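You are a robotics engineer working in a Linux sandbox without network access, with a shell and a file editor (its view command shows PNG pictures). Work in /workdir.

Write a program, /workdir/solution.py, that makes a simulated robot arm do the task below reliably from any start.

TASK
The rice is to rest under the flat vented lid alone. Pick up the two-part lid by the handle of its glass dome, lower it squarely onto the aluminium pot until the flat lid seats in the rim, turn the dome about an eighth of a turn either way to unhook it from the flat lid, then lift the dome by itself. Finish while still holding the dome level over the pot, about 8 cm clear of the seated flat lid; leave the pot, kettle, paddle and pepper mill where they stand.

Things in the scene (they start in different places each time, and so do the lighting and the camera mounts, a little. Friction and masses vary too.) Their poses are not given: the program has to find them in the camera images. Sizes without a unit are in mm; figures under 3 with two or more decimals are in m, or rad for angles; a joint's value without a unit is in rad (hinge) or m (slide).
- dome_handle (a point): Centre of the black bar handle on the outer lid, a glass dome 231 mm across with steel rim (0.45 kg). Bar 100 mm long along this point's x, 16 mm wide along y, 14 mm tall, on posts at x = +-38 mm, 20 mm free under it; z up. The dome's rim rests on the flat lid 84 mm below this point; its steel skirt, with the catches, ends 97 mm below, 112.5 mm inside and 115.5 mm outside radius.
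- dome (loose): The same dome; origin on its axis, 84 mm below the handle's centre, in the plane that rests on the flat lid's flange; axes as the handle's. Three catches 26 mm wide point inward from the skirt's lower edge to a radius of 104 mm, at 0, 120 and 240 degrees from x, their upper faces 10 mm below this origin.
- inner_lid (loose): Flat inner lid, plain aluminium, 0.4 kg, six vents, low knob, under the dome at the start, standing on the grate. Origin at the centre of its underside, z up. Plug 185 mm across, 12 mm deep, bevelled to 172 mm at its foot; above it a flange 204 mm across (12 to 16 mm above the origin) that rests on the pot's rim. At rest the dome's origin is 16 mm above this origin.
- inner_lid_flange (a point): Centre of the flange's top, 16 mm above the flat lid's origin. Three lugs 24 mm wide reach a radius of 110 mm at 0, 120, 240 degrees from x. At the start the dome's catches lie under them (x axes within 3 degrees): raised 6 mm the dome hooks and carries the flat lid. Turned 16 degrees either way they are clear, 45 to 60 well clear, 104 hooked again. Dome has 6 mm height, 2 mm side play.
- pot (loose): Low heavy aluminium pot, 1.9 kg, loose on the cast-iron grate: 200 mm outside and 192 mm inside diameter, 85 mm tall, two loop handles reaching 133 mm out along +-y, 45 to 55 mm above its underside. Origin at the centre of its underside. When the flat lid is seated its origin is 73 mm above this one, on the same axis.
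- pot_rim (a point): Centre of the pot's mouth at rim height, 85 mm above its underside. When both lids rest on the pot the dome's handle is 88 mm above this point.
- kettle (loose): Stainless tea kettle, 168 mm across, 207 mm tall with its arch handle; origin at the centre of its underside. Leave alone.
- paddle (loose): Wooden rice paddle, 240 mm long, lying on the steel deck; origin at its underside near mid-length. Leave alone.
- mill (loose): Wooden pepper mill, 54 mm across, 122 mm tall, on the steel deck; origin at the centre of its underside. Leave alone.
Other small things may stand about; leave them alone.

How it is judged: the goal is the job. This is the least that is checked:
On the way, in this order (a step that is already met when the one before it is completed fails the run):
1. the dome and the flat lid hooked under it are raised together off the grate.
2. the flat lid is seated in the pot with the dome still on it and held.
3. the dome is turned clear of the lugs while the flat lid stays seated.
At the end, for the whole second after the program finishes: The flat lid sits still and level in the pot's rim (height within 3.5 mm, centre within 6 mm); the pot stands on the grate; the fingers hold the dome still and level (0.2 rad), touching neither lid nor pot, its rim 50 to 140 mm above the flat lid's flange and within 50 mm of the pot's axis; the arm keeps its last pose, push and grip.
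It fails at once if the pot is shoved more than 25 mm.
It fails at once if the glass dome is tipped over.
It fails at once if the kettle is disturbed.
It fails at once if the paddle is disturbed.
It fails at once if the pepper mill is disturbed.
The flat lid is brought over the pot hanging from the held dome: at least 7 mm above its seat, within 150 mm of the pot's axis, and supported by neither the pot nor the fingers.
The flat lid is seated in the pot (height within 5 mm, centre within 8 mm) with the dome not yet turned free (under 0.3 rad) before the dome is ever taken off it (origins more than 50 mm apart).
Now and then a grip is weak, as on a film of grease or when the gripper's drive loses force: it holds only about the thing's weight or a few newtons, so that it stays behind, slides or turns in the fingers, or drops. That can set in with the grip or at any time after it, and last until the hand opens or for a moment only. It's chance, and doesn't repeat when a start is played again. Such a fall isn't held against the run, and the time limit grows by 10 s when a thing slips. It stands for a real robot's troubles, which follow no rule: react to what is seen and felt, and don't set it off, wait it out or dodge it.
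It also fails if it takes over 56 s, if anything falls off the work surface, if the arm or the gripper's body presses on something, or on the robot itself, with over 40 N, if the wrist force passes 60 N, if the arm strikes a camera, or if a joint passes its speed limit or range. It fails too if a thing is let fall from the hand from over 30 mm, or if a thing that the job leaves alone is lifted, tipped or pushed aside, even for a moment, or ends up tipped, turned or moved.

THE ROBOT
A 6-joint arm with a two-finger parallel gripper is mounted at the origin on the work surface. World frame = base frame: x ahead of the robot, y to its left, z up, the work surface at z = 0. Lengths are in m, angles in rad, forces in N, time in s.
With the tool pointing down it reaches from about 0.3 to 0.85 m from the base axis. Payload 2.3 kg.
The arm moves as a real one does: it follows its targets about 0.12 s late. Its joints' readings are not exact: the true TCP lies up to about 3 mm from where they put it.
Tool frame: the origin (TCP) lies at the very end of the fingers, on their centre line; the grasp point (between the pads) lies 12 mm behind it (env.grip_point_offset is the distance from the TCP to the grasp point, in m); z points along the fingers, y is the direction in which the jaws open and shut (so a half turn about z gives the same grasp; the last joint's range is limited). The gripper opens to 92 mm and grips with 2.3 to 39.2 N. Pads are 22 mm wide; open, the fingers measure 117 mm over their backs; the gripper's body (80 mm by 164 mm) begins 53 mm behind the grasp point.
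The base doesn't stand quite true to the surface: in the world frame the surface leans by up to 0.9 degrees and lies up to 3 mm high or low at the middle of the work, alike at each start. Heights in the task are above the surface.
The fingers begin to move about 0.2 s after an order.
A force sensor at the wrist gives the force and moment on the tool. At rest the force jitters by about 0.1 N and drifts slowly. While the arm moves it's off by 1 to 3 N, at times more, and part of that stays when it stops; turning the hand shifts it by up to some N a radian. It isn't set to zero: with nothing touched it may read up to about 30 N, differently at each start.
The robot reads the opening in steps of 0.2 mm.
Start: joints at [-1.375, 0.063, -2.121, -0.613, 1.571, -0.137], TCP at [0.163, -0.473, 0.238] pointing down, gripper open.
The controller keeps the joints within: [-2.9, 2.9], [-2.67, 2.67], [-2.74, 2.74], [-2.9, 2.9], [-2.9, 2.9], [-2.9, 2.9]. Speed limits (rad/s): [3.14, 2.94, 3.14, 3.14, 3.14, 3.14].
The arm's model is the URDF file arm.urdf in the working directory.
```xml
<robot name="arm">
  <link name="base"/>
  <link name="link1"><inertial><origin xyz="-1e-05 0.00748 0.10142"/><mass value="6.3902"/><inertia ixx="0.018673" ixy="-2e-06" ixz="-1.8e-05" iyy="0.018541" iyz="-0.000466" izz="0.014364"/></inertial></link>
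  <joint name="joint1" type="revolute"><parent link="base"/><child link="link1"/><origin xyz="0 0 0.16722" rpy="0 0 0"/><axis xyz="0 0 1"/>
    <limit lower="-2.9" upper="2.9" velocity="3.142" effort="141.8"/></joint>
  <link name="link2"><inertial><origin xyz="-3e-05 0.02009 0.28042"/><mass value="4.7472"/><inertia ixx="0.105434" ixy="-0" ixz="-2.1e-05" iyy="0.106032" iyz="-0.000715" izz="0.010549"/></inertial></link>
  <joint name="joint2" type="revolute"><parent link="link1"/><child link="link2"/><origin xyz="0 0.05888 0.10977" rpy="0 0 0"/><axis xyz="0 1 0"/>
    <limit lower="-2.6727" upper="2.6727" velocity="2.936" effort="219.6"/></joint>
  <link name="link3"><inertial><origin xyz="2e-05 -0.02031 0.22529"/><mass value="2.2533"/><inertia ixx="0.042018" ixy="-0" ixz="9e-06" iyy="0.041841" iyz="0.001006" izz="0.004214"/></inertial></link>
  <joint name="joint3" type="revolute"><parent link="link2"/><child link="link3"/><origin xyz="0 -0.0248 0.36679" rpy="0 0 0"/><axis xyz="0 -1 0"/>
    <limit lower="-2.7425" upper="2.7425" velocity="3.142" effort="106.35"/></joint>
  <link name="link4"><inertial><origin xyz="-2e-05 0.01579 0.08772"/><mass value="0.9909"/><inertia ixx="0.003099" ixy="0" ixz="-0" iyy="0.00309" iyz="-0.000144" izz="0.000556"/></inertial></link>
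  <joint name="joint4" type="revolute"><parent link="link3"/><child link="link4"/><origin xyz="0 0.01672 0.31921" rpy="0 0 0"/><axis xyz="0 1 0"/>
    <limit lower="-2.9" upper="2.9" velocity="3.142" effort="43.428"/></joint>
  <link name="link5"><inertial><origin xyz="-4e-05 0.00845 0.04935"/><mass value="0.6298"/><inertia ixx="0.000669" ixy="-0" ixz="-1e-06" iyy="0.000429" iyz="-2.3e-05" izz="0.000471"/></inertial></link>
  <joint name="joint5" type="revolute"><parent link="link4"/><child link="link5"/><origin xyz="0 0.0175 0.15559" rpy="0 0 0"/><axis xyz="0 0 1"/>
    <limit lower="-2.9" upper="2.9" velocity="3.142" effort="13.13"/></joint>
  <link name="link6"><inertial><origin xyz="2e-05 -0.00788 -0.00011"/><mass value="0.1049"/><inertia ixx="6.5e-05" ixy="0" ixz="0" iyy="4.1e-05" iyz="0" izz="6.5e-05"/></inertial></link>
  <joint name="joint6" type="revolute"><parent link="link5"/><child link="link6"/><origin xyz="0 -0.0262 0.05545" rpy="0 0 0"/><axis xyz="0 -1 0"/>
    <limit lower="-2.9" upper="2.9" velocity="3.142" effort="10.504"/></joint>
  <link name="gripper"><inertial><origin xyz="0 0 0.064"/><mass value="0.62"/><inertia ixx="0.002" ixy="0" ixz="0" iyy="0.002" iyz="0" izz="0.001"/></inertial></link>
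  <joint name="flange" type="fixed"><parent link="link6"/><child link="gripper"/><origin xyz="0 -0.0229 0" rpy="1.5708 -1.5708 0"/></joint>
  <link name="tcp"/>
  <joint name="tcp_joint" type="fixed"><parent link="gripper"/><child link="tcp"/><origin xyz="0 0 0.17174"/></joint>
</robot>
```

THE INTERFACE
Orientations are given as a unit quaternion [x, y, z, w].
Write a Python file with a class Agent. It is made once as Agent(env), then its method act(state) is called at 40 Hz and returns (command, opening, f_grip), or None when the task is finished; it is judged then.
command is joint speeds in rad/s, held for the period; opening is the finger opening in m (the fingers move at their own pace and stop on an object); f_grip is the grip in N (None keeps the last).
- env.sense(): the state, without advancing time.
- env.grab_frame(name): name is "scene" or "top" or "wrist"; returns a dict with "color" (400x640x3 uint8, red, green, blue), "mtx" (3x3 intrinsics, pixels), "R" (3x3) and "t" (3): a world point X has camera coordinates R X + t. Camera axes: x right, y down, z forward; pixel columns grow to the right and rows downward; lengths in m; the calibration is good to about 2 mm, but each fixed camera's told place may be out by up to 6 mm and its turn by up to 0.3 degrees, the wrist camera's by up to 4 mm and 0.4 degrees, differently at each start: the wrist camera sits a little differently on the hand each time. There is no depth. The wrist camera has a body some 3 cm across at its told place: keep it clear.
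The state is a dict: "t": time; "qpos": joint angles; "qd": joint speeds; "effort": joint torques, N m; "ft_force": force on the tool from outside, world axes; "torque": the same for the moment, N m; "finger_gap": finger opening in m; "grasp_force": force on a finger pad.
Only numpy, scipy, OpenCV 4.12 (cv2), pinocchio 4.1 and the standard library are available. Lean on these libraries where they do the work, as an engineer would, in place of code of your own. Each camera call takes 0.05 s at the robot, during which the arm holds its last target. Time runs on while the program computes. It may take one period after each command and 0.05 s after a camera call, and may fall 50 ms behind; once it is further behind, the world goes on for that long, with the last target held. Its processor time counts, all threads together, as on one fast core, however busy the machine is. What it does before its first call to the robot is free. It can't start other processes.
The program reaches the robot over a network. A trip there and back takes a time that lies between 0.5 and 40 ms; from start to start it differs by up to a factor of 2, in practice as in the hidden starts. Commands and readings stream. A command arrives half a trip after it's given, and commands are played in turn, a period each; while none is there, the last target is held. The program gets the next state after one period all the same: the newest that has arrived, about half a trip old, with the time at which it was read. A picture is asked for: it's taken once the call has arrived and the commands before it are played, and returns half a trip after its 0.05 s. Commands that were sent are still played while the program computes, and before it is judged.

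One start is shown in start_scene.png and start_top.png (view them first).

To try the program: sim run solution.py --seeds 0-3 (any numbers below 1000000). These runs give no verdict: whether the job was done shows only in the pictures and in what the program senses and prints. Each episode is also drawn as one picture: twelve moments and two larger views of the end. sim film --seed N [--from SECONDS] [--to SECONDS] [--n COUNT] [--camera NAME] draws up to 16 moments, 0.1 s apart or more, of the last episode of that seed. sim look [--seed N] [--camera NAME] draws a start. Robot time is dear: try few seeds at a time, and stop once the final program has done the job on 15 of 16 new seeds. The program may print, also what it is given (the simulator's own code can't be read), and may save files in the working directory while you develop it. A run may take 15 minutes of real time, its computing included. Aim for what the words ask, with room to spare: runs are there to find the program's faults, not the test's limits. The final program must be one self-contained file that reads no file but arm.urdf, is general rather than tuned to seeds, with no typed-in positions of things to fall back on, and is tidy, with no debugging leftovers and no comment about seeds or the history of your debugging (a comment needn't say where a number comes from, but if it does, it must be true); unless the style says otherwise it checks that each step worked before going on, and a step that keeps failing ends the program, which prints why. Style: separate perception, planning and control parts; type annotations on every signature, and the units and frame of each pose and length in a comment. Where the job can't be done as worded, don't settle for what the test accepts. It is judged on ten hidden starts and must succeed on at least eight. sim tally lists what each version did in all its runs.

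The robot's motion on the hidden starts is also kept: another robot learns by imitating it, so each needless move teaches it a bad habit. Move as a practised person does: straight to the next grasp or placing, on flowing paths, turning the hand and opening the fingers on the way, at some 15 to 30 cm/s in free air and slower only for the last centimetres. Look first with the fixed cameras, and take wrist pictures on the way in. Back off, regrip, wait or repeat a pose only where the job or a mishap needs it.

View /workdir/start_scene.png

View /workdir/start_top.png

```bash
cd /workdir; ls -la; sim --help; cat arm.urdf | head -5; nproc; python -c "import cv2,pinocchio,scipy;print(cv2.__version__)"; python -c "import matplotlib"
```

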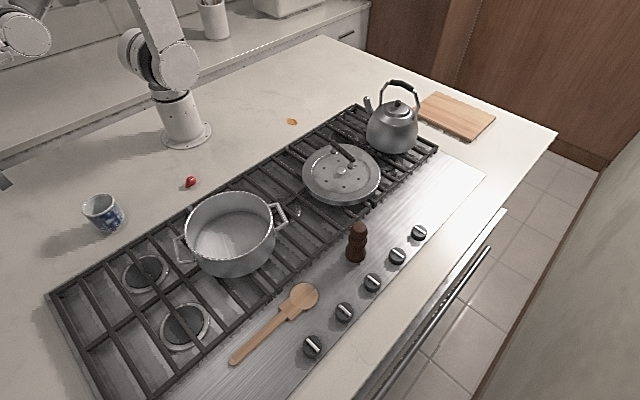

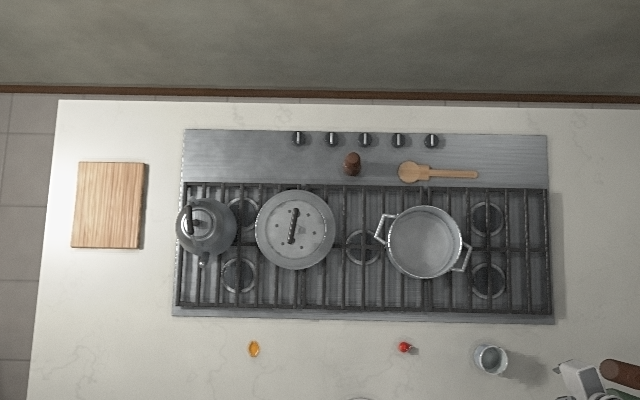

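```text
total 720
drwxr-xr-x  3 agent agent   4096 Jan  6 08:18 .
drwxr-xr-x 23 root  root    4096 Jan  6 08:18 ..
-rw-r--r--  1 agent agent   3055 Jan  1  1970 arm.urdf
drwxr-xr-x  2 agent agent   4096 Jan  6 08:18 pics
-rw-r--r--  1 agent agent 395535 Jan  1  1970 start_scene.png
-rw-r--r--  1 agent agent 322792 Jan  1  1970 start_top.png
usage: sim [-h] {run,look,film,tally} ...

positional arguments:
  {run,look,film,tally}

options:
  -h, --help            show this help message and exit
<robot name="arm">
  <link name="base"/>
  <link name="link1"><inertial><origin xyz="-1e-05 0.00748 0.10142"/><mass value="6.3902"/><inertia ixx="0.018673" ixy="-2e-06" ixz="-1.8e-05" iyy="0.018541" iyz="-0.000466" izz="0.014364"/></inertial></link>
  <joint name="joint1" type="revolute"><parent link="base"/><child link="link1"/><origin xyz="0 0 0.16722" rpy="0 0 0"/><axis xyz="0 0 1"/>
    <limit lower="-2.9" upper="2.9" velocity="3.142" effort="141.8"/></joint>
4
4.12.0
Traceback (most recent call last):
  File "<string>", line 1, in <module>
    import matplotlib
ModuleNotFoundError: No module named 'matplotlib'
```

```bash
cd /workdir; for c in run look film tally; do sim $c --help; done; ls pics; sim look --seed 1; sim look --seed 2 --camera top; sim look --seed 1 --camera wrist; ls pics
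```

```text
usage: sim run [-h] [--seeds SEEDS] [--film] program

positional arguments:
  program

options:
  -h, --help     show this help message and exit
  --seeds SEEDS
  --film
usage: sim look [-h] [--seed SEED] [--camera CAMERA]

options:
  -h, --help       show this help message and exit
  --seed SEED
  --camera CAMERA
usage: sim film [-h] [--seed SEED] [--from START] [--to STOP] [--n N]
                [--camera CAMERA]

options:
  -h, --help       show this help message and exit
  --seed SEED
  --from START
  --to STOP
  --n N
  --camera CAMERA
usage: sim tally [-h] [program]

positional arguments:
  program

options:
  -h, --help  show this help message and exit
picture: /workdir/pics/look_1.png
picture: /workdir/pics/look_2.png
picture: /workdir/pics/look_3.png
look_1.png
look_2.png
look_3.png
```

View /workdir/pics/look_1.png

View /workdir/pics/look_2.png

View /workdir/pics/look_3.png

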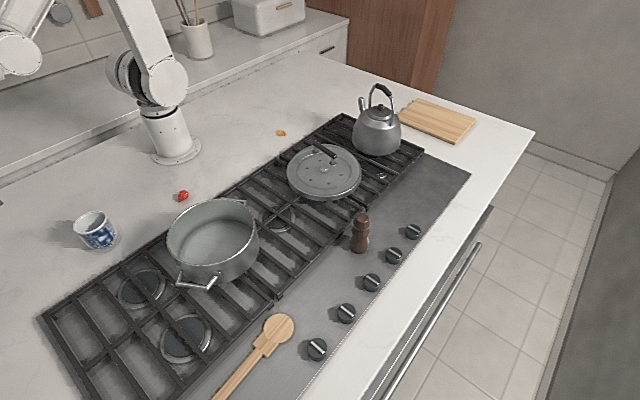

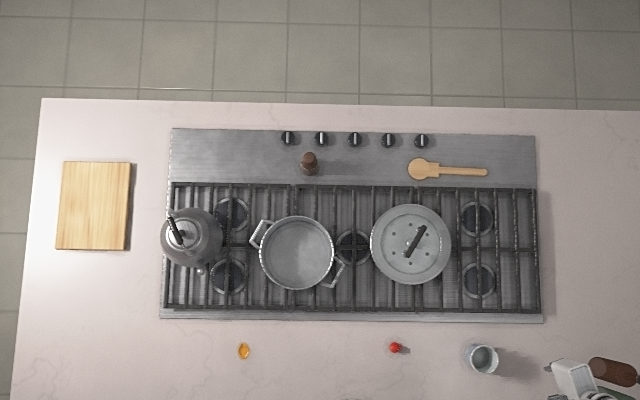

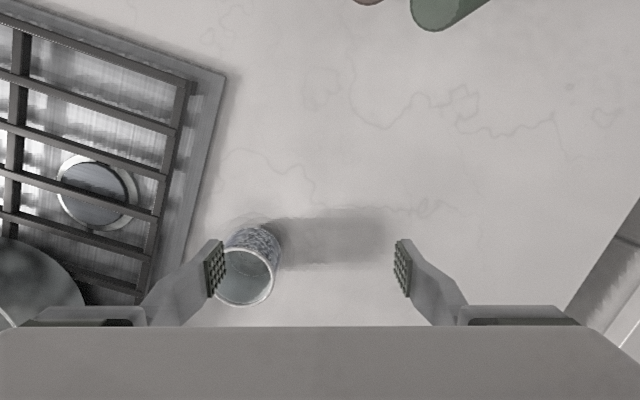

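```bash
cd /workdir; mkdir -p dev data; cat > dev/grab.py <<'E'
import numpy as np, pickle, time, os
class Agent:
    def __init__(s, env):
        s.env=env
        print([a for a in dir(env) if not a.startswith('_')], env.grip_point_offset)
    def act(s, st):
        d={n:s.env.grab_frame(n) for n in ('top','scene','wrist')}
        d['state']=st
        n=len([f for f in os.listdir('/workdir/data') if f.startswith('g')])
        pickle.dump(d,open(f'/workdir/data/g{n:02d}.pkl','wb'))
        print(n)
        if n==0: print(st,{k:{a:b for a,b in d[k].items() if a!='color'} for k in ('top','scene','wrist')})
        return None
E
time sim run dev/grab.py --seeds 0-11; ls data pics
```

```text
seed 0: ran (1.47 s)
  peaks (forces smoothed over 0.04 s; joint_speed as a share of its limit): {'wrist_N': 0.01, 'joint_speed': 0.0}
  printed:
    ['Unreachable', 'grab_frame', 'grip_point_offset', 'sense'] 0.0115
    3
seed 1: ran (1.47 s)
  peaks (forces smoothed over 0.04 s; joint_speed as a share of its limit): {'wrist_N': 0.01, 'joint_speed': 0.0}
  printed:
    ['Unreachable', 'grab_frame', 'grip_point_offset', 'sense'] 0.0115
    1
seed 2: ran (1.47 s)
  peaks (forces smoothed over 0.04 s; joint_speed as a share of its limit): {'wrist_N': 0.01, 'joint_speed': 0.0}
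  printed:
    ['Unreachable', 'grab_frame', 'grip_point_offset', 'sense'] 0.0115
    0
    {'t': 0.0, 'qpos': array([-1.37497   ,  0.06343253, -2.12151488, -0.6125597 ,  1.57077827,
           -0.13696717]), 'qd': array([-0.00032572, -0.00036345,  0.00061184,  0.00071841,  0.00053641,
           -0.00082913]), 'effort': array([ 2.17242356e-01, -1.84403447e+01,  1.36581561e+01, -3.70185294e+00,
            1.82327601e-03, -6.71718966e-03]), 'ft_force': array([ -0.42208917,  -4.07783796, -15.88875812]), 'torque': array([ 0.08953473, -0.23824281,  0.06038198]), 'grasp_force': 0.0, 'finger_gap': 0.09177} {'top': {'mtx': array([[526.89112118,   0.        , 331.8162747 ],
           [  0.        , 526.89112118, 204.50394291],
           [  0.        ,   0.        ,   1.        ]]), 'R': array([[ 0.01226038, -0.99941133,  0.03204174],
           [-0.98850749, -0.01694275, -0.15021947],
           [ 0.15067392, -0.02983175, -0.98813331]]), 't': array([0.05622382, 0.63547083, 1.47141643])}, 'scene': {'mtx': array([[327.4457865 ,   0.        , 323.83076272],
           [  0.        , 327.4457865 , 195.63071546],
           [  0.        ,   0.        ,   1.        ]]), 'R': array([[ 0.74498204,  0.66639348, -0.03035605],
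           [ 0.48477928, -0.57208724, -0.66159295],
           [-0.45824754,  0.47815889, -0.74924847]]), 't': array([-0.50679646, -0.20245478,  1.18832332])}, 'wrist': {'mtx': array([[301.93894507,   0.        , 320.17647535],
           [  0.        , 301.93894507, 198.25753829],
           [  0.        ,   0.        ,   1.        ]]), 'R': array([[-9.45023089e-01, -3.27002558e-01, -8.30214697e-04],
           [-3.14492191e-01,  9.08167258e-01,  2.76273222e-01],
           [-8.95880764e-02,  2.61345670e-01, -9.61078778e-01]]), 't': array([-0.0032141 ,  0.44438785,  0.53219925])}}
seed 3: ran (1.49 s)
  peaks (forces smoothed over 0.04 s; joint_speed as a share of its limit): {'wrist_N': 0.01, 'joint_speed': 0.0}
  printed:
    ['Unreachable', 'grab_frame', 'grip_point_offset', 'sense'] 0.0115
    2
seed 4: ran (1.47 s)
  peaks (forces smoothed over 0.04 s; joint_speed as a share of its limit): {'wrist_N': 0.01, 'joint_speed': 0.0}
  printed:
    ['Unreachable', 'grab_frame', 'grip_point_offset', 'sense'] 0.0115
    4
seed 5: ran (1.48 s)
  peaks (forces smoothed over 0.04 s; joint_speed as a share of its limit): {'wrist_N': 0.01, 'joint_speed': 0.0}
  printed:
    ['Unreachable', 'grab_frame', 'grip_point_offset', 'sense'] 0.0115
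    5
seed 6: ran (1.47 s)
  peaks (forces smoothed over 0.04 s; joint_speed as a share of its limit): {'wrist_N': 0.01, 'joint_speed': 0.0}
  printed:
    ['Unreachable', 'grab_frame', 'grip_point_offset', 'sense'] 0.0115
    6
seed 7: ran (1.48 s)
  peaks (forces smoothed over 0.04 s; joint_speed as a share of its limit): {'wrist_N': 0.01, 'joint_speed': 0.0}
  printed:
    ['Unreachable', 'grab_frame', 'grip_point_offset', 'sense'] 0.0115
    7
seed 8: ran (1.47 s)
  peaks (forces smoothed over 0.04 s; joint_speed as a share of its limit): {'wrist_N': 0.01, 'joint_speed': 0.0}
  printed:
    ['Unreachable', 'grab_frame', 'grip_point_offset', 'sense'] 0.0115
    8
seed 9: ran (1.48 s)
  peaks (forces smoothed over 0.04 s; joint_speed as a share of its limit): {'wrist_N': 0.01, 'joint_speed': 0.0}
  printed:
    ['Unreachable', 'grab_frame', 'grip_point_offset', 'sense'] 0.0115
    9
seed 10: ran (1.49 s)
  peaks (forces smoothed over 0.04 s; joint_speed as a share of its limit): {'wrist_N': 0.01, 'joint_speed': 0.0}
  printed:
    ['Unreachable', 'grab_frame', 'grip_point_offset', 'sense'] 0.0115
    11
seed 11: ran (1.47 s)
  peaks (forces smoothed over 0.04 s; joint_speed as a share of its limit): {'wrist_N': 0.01, 'joint_speed': 0.0}
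  printed:
    ['Unreachable', 'grab_frame', 'grip_point_offset', 'sense'] 0.0115
    10
12 run
data:
g00.pkl
g01.pkl
g02.pkl
g03.pkl
g04.pkl
g05.pkl
g06.pkl
g07.pkl
g08.pkl
g09.pkl
g10.pkl
g11.pkl

pics:
look_1.png
look_2.png
look_3.png

real	0m33.225s
user	0m0.057s
sys	0m0.012s
```

```bash
cd /workdir; cat > dev/mont.py <<'E'
import pickle,cv2,numpy as np,glob
D=[pickle.load(open(f,'rb')) for f in sorted(glob.glob('data/g*.pkl'))]
def ortho(f,z,x0=0.15,x1=0.85,y0=-0.65,y1=0.65,s=0.002):
    X,Y=np.meshgrid(np.arange(x1,x0,-s),np.arange(y1,y0,-s),indexing='ij')
    P=np.stack([X,Y,np.full_like(X,z)],-1)@f['R'].T+f['t']
    p=P@f['mtx'].T; p=(p[...,:2]/p[...,2:]).astype(np.float32)
    return cv2.remap(f['color'],p[...,0],p[...,1],cv2.INTER_CUBIC)[...,::-1]
im=[ortho(d['top'],0.08) for d in D]
cv2.imwrite('pics/m_top.png',np.vstack([np.hstack(im[i:i+3]) for i in range(0,12,3)]))
im=[d['scene']['color'][...,::-1] for d in D]
cv2.imwrite('pics/m_scene.png',np.vstack([np.hstack(im[i:i+3]) for i in range(0,12,3)]))
for d in D:
    print([np.round(-d[k]['R'].T@d[k]['t'],3) for k in ('top','scene','wrist')],[round(d[k]['mtx'][0,0]) for k in ('top','scene','wrist')])
E
python dev/mont.py
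```

View /workdir/pics/m_top.png

View /workdir/pics/m_scene.png

```text
[array([0.406, 0.111, 1.548]), array([ 1.02 , -0.346,  0.741]), array([ 0.184, -0.544,  0.389])] [527, 327, 302]
[array([0.394, 0.094, 1.541]), array([ 1.005, -0.378,  0.72 ]), array([ 0.184, -0.544,  0.389])] [527, 327, 302]
[array([0.42 , 0.095, 1.546]), array([ 1.02 , -0.363,  0.743]), array([ 0.184, -0.544,  0.389])] [527, 327, 302]
[array([0.413, 0.084, 1.519]), array([ 1.002, -0.354,  0.756]), array([ 0.184, -0.544,  0.389])] [527, 327, 302]
[array([0.397, 0.082, 1.542]), array([ 1.017, -0.338,  0.743]), array([ 0.184, -0.544,  0.389])] [527, 327, 302]
[array([0.406, 0.105, 1.531]), array([ 1.008, -0.367,  0.744]), array([ 0.184, -0.544,  0.389])] [527, 327, 302]
[array([0.433, 0.08 , 1.533]), array([ 1.004, -0.361,  0.749]), array([ 0.184, -0.544,  0.389])] [527, 327, 302]
[array([0.393, 0.085, 1.524]), array([ 0.994, -0.37 ,  0.719]), array([ 0.184, -0.544,  0.389])] [527, 327, 302]
[array([0.426, 0.103, 1.537]), array([ 1.033, -0.356,  0.717]), array([ 0.184, -0.544,  0.389])] [527, 327, 302]
[array([0.406, 0.094, 1.545]), array([ 1.009, -0.347,  0.729]), array([ 0.184, -0.544,  0.389])] [527, 327, 302]
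[array([0.402, 0.087, 1.551]), array([ 0.996, -0.337,  0.741]), array([ 0.184, -0.544,  0.389])] [527, 327, 302]
[array([0.432, 0.087, 1.549]), array([ 1.005, -0.349,  0.741]), array([ 0.184, -0.544,  0.389])] [527, 327, 302]
```

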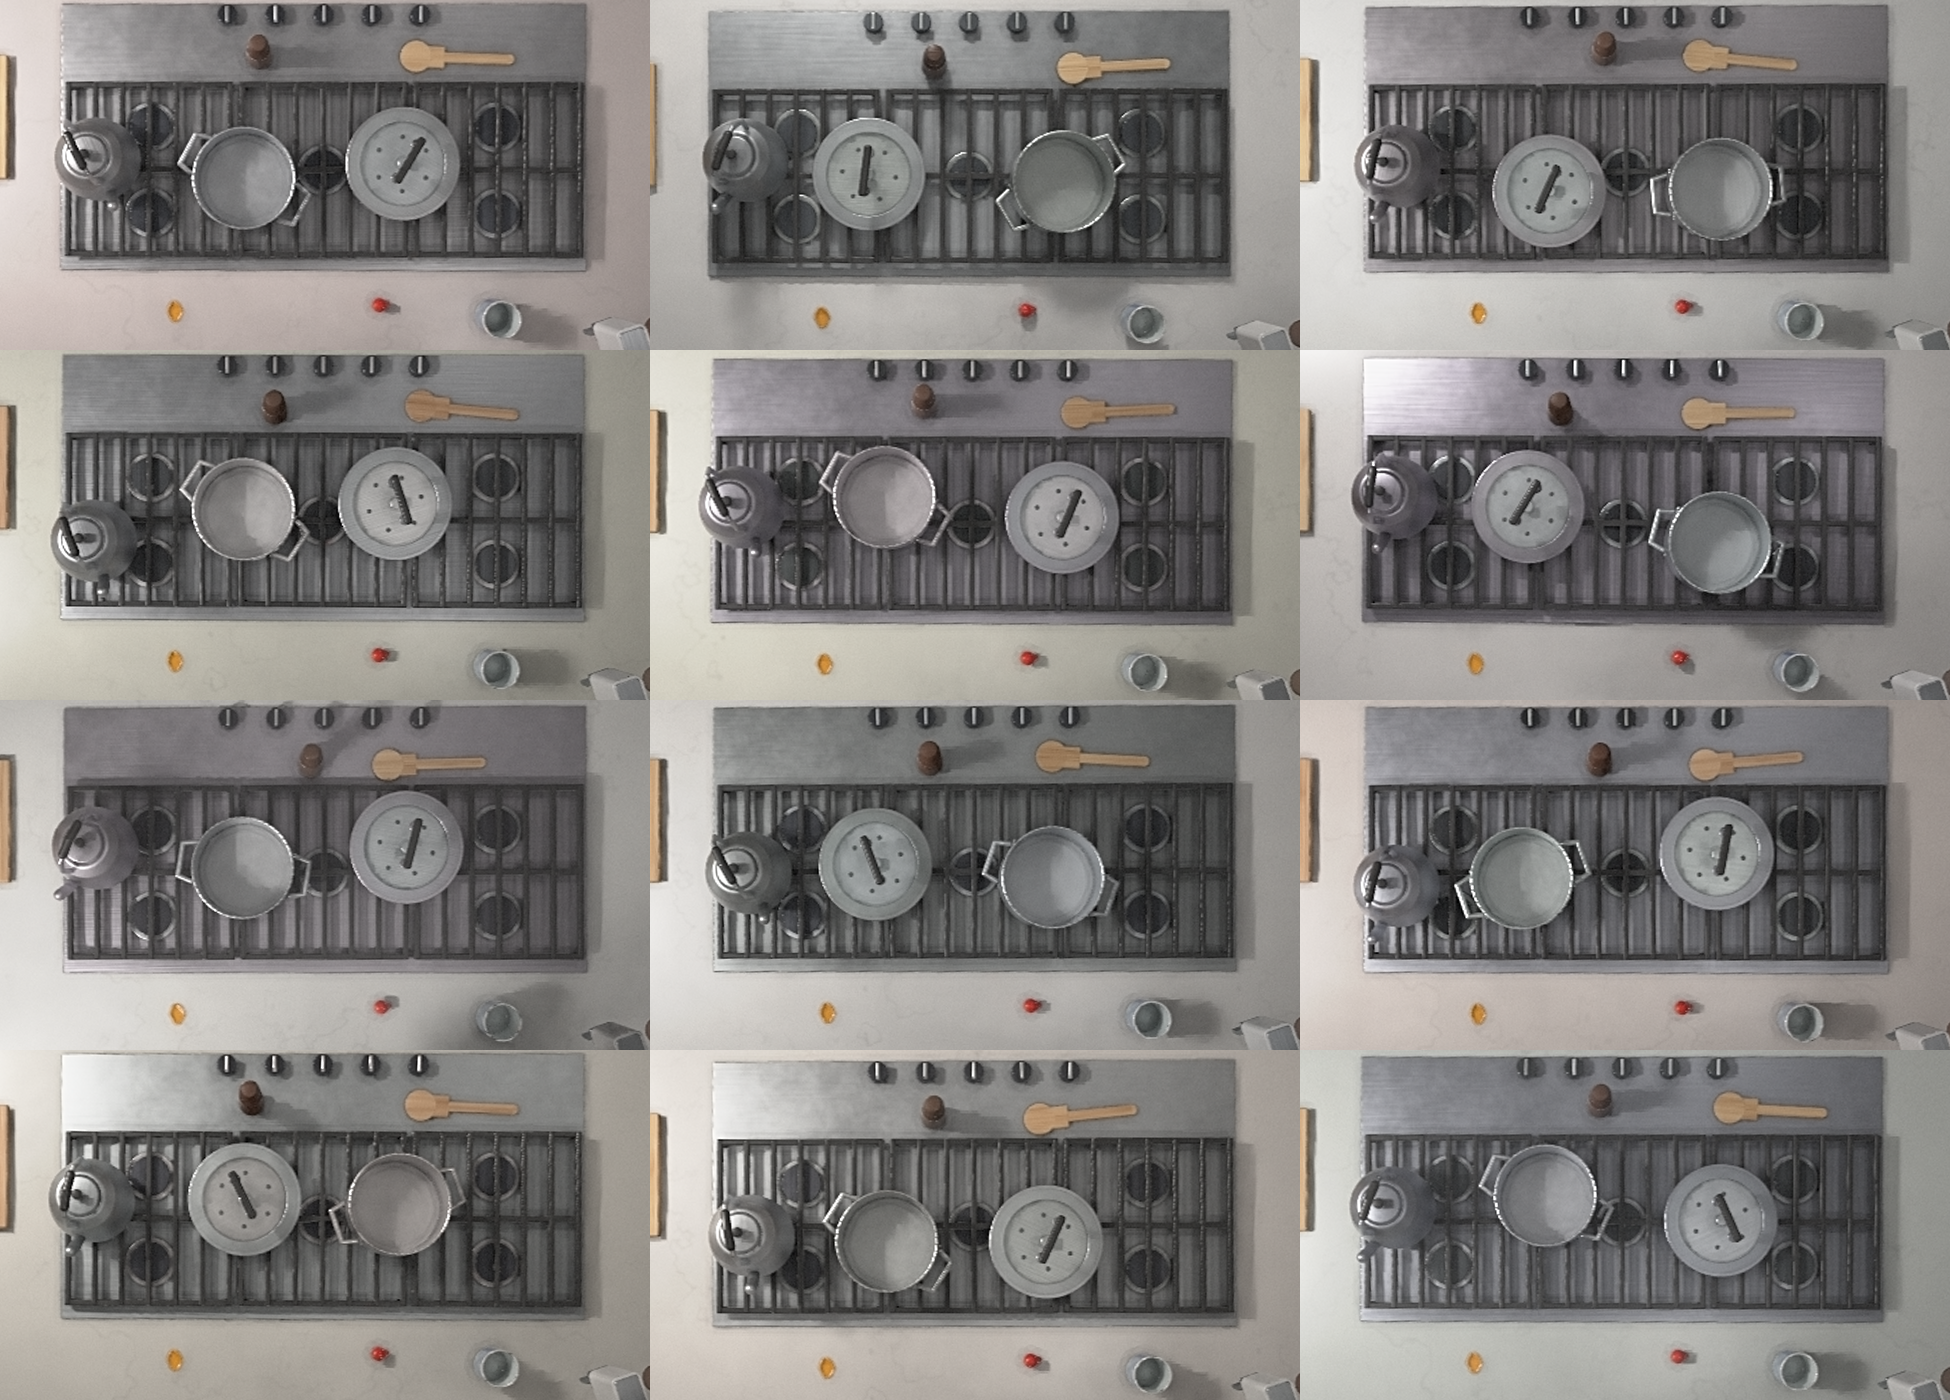

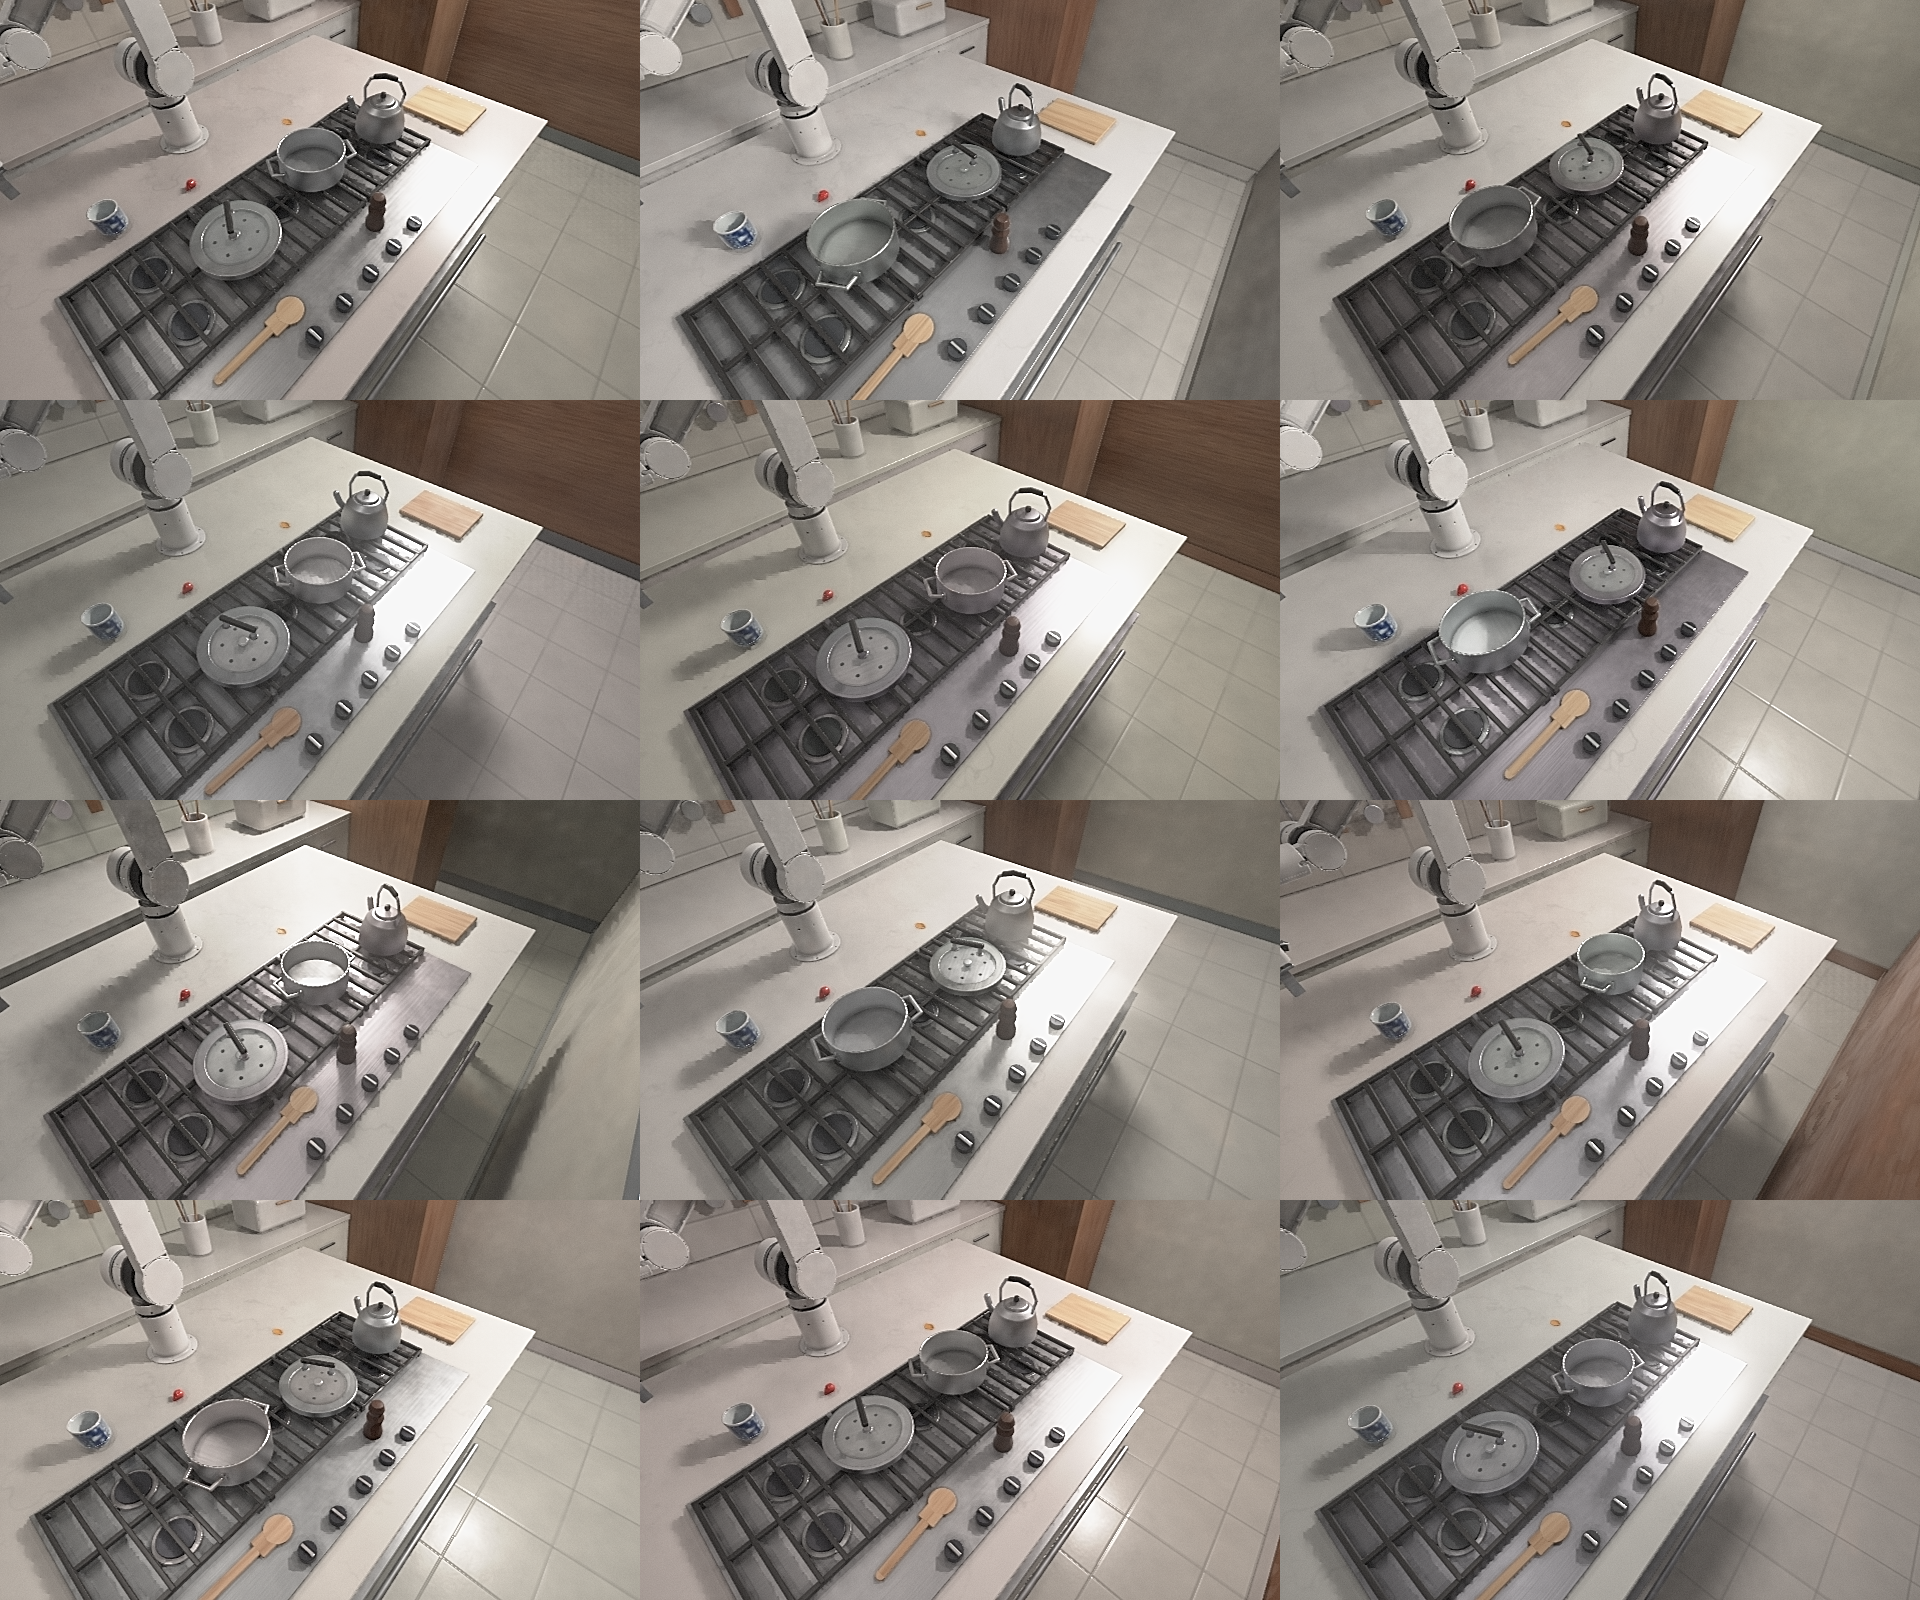

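```bash
cd /workdir; cat > dev/zoom.py <<'E'
import pickle,cv2,numpy as np,glob
D=[pickle.load(open(f,'rb')) for f in sorted(glob.glob('data/g*.pkl'))]
rows=[]
for i in (0,7,5):
    d=D[i]
    rows.append(np.hstack([cv2.resize(d['top']['color'][180:310,230:490,::-1],None,fx=4,fy=4,interpolation=cv2.INTER_CUBIC),cv2.resize(d['scene']['color'][120:293,140:400,::-1],(780,520),interpolation=cv2.INTER_CUBIC)]))
cv2.imwrite('pics/z.png',np.vstack(rows))
E
python dev/zoom.py
```

View /workdir/pics/z.png

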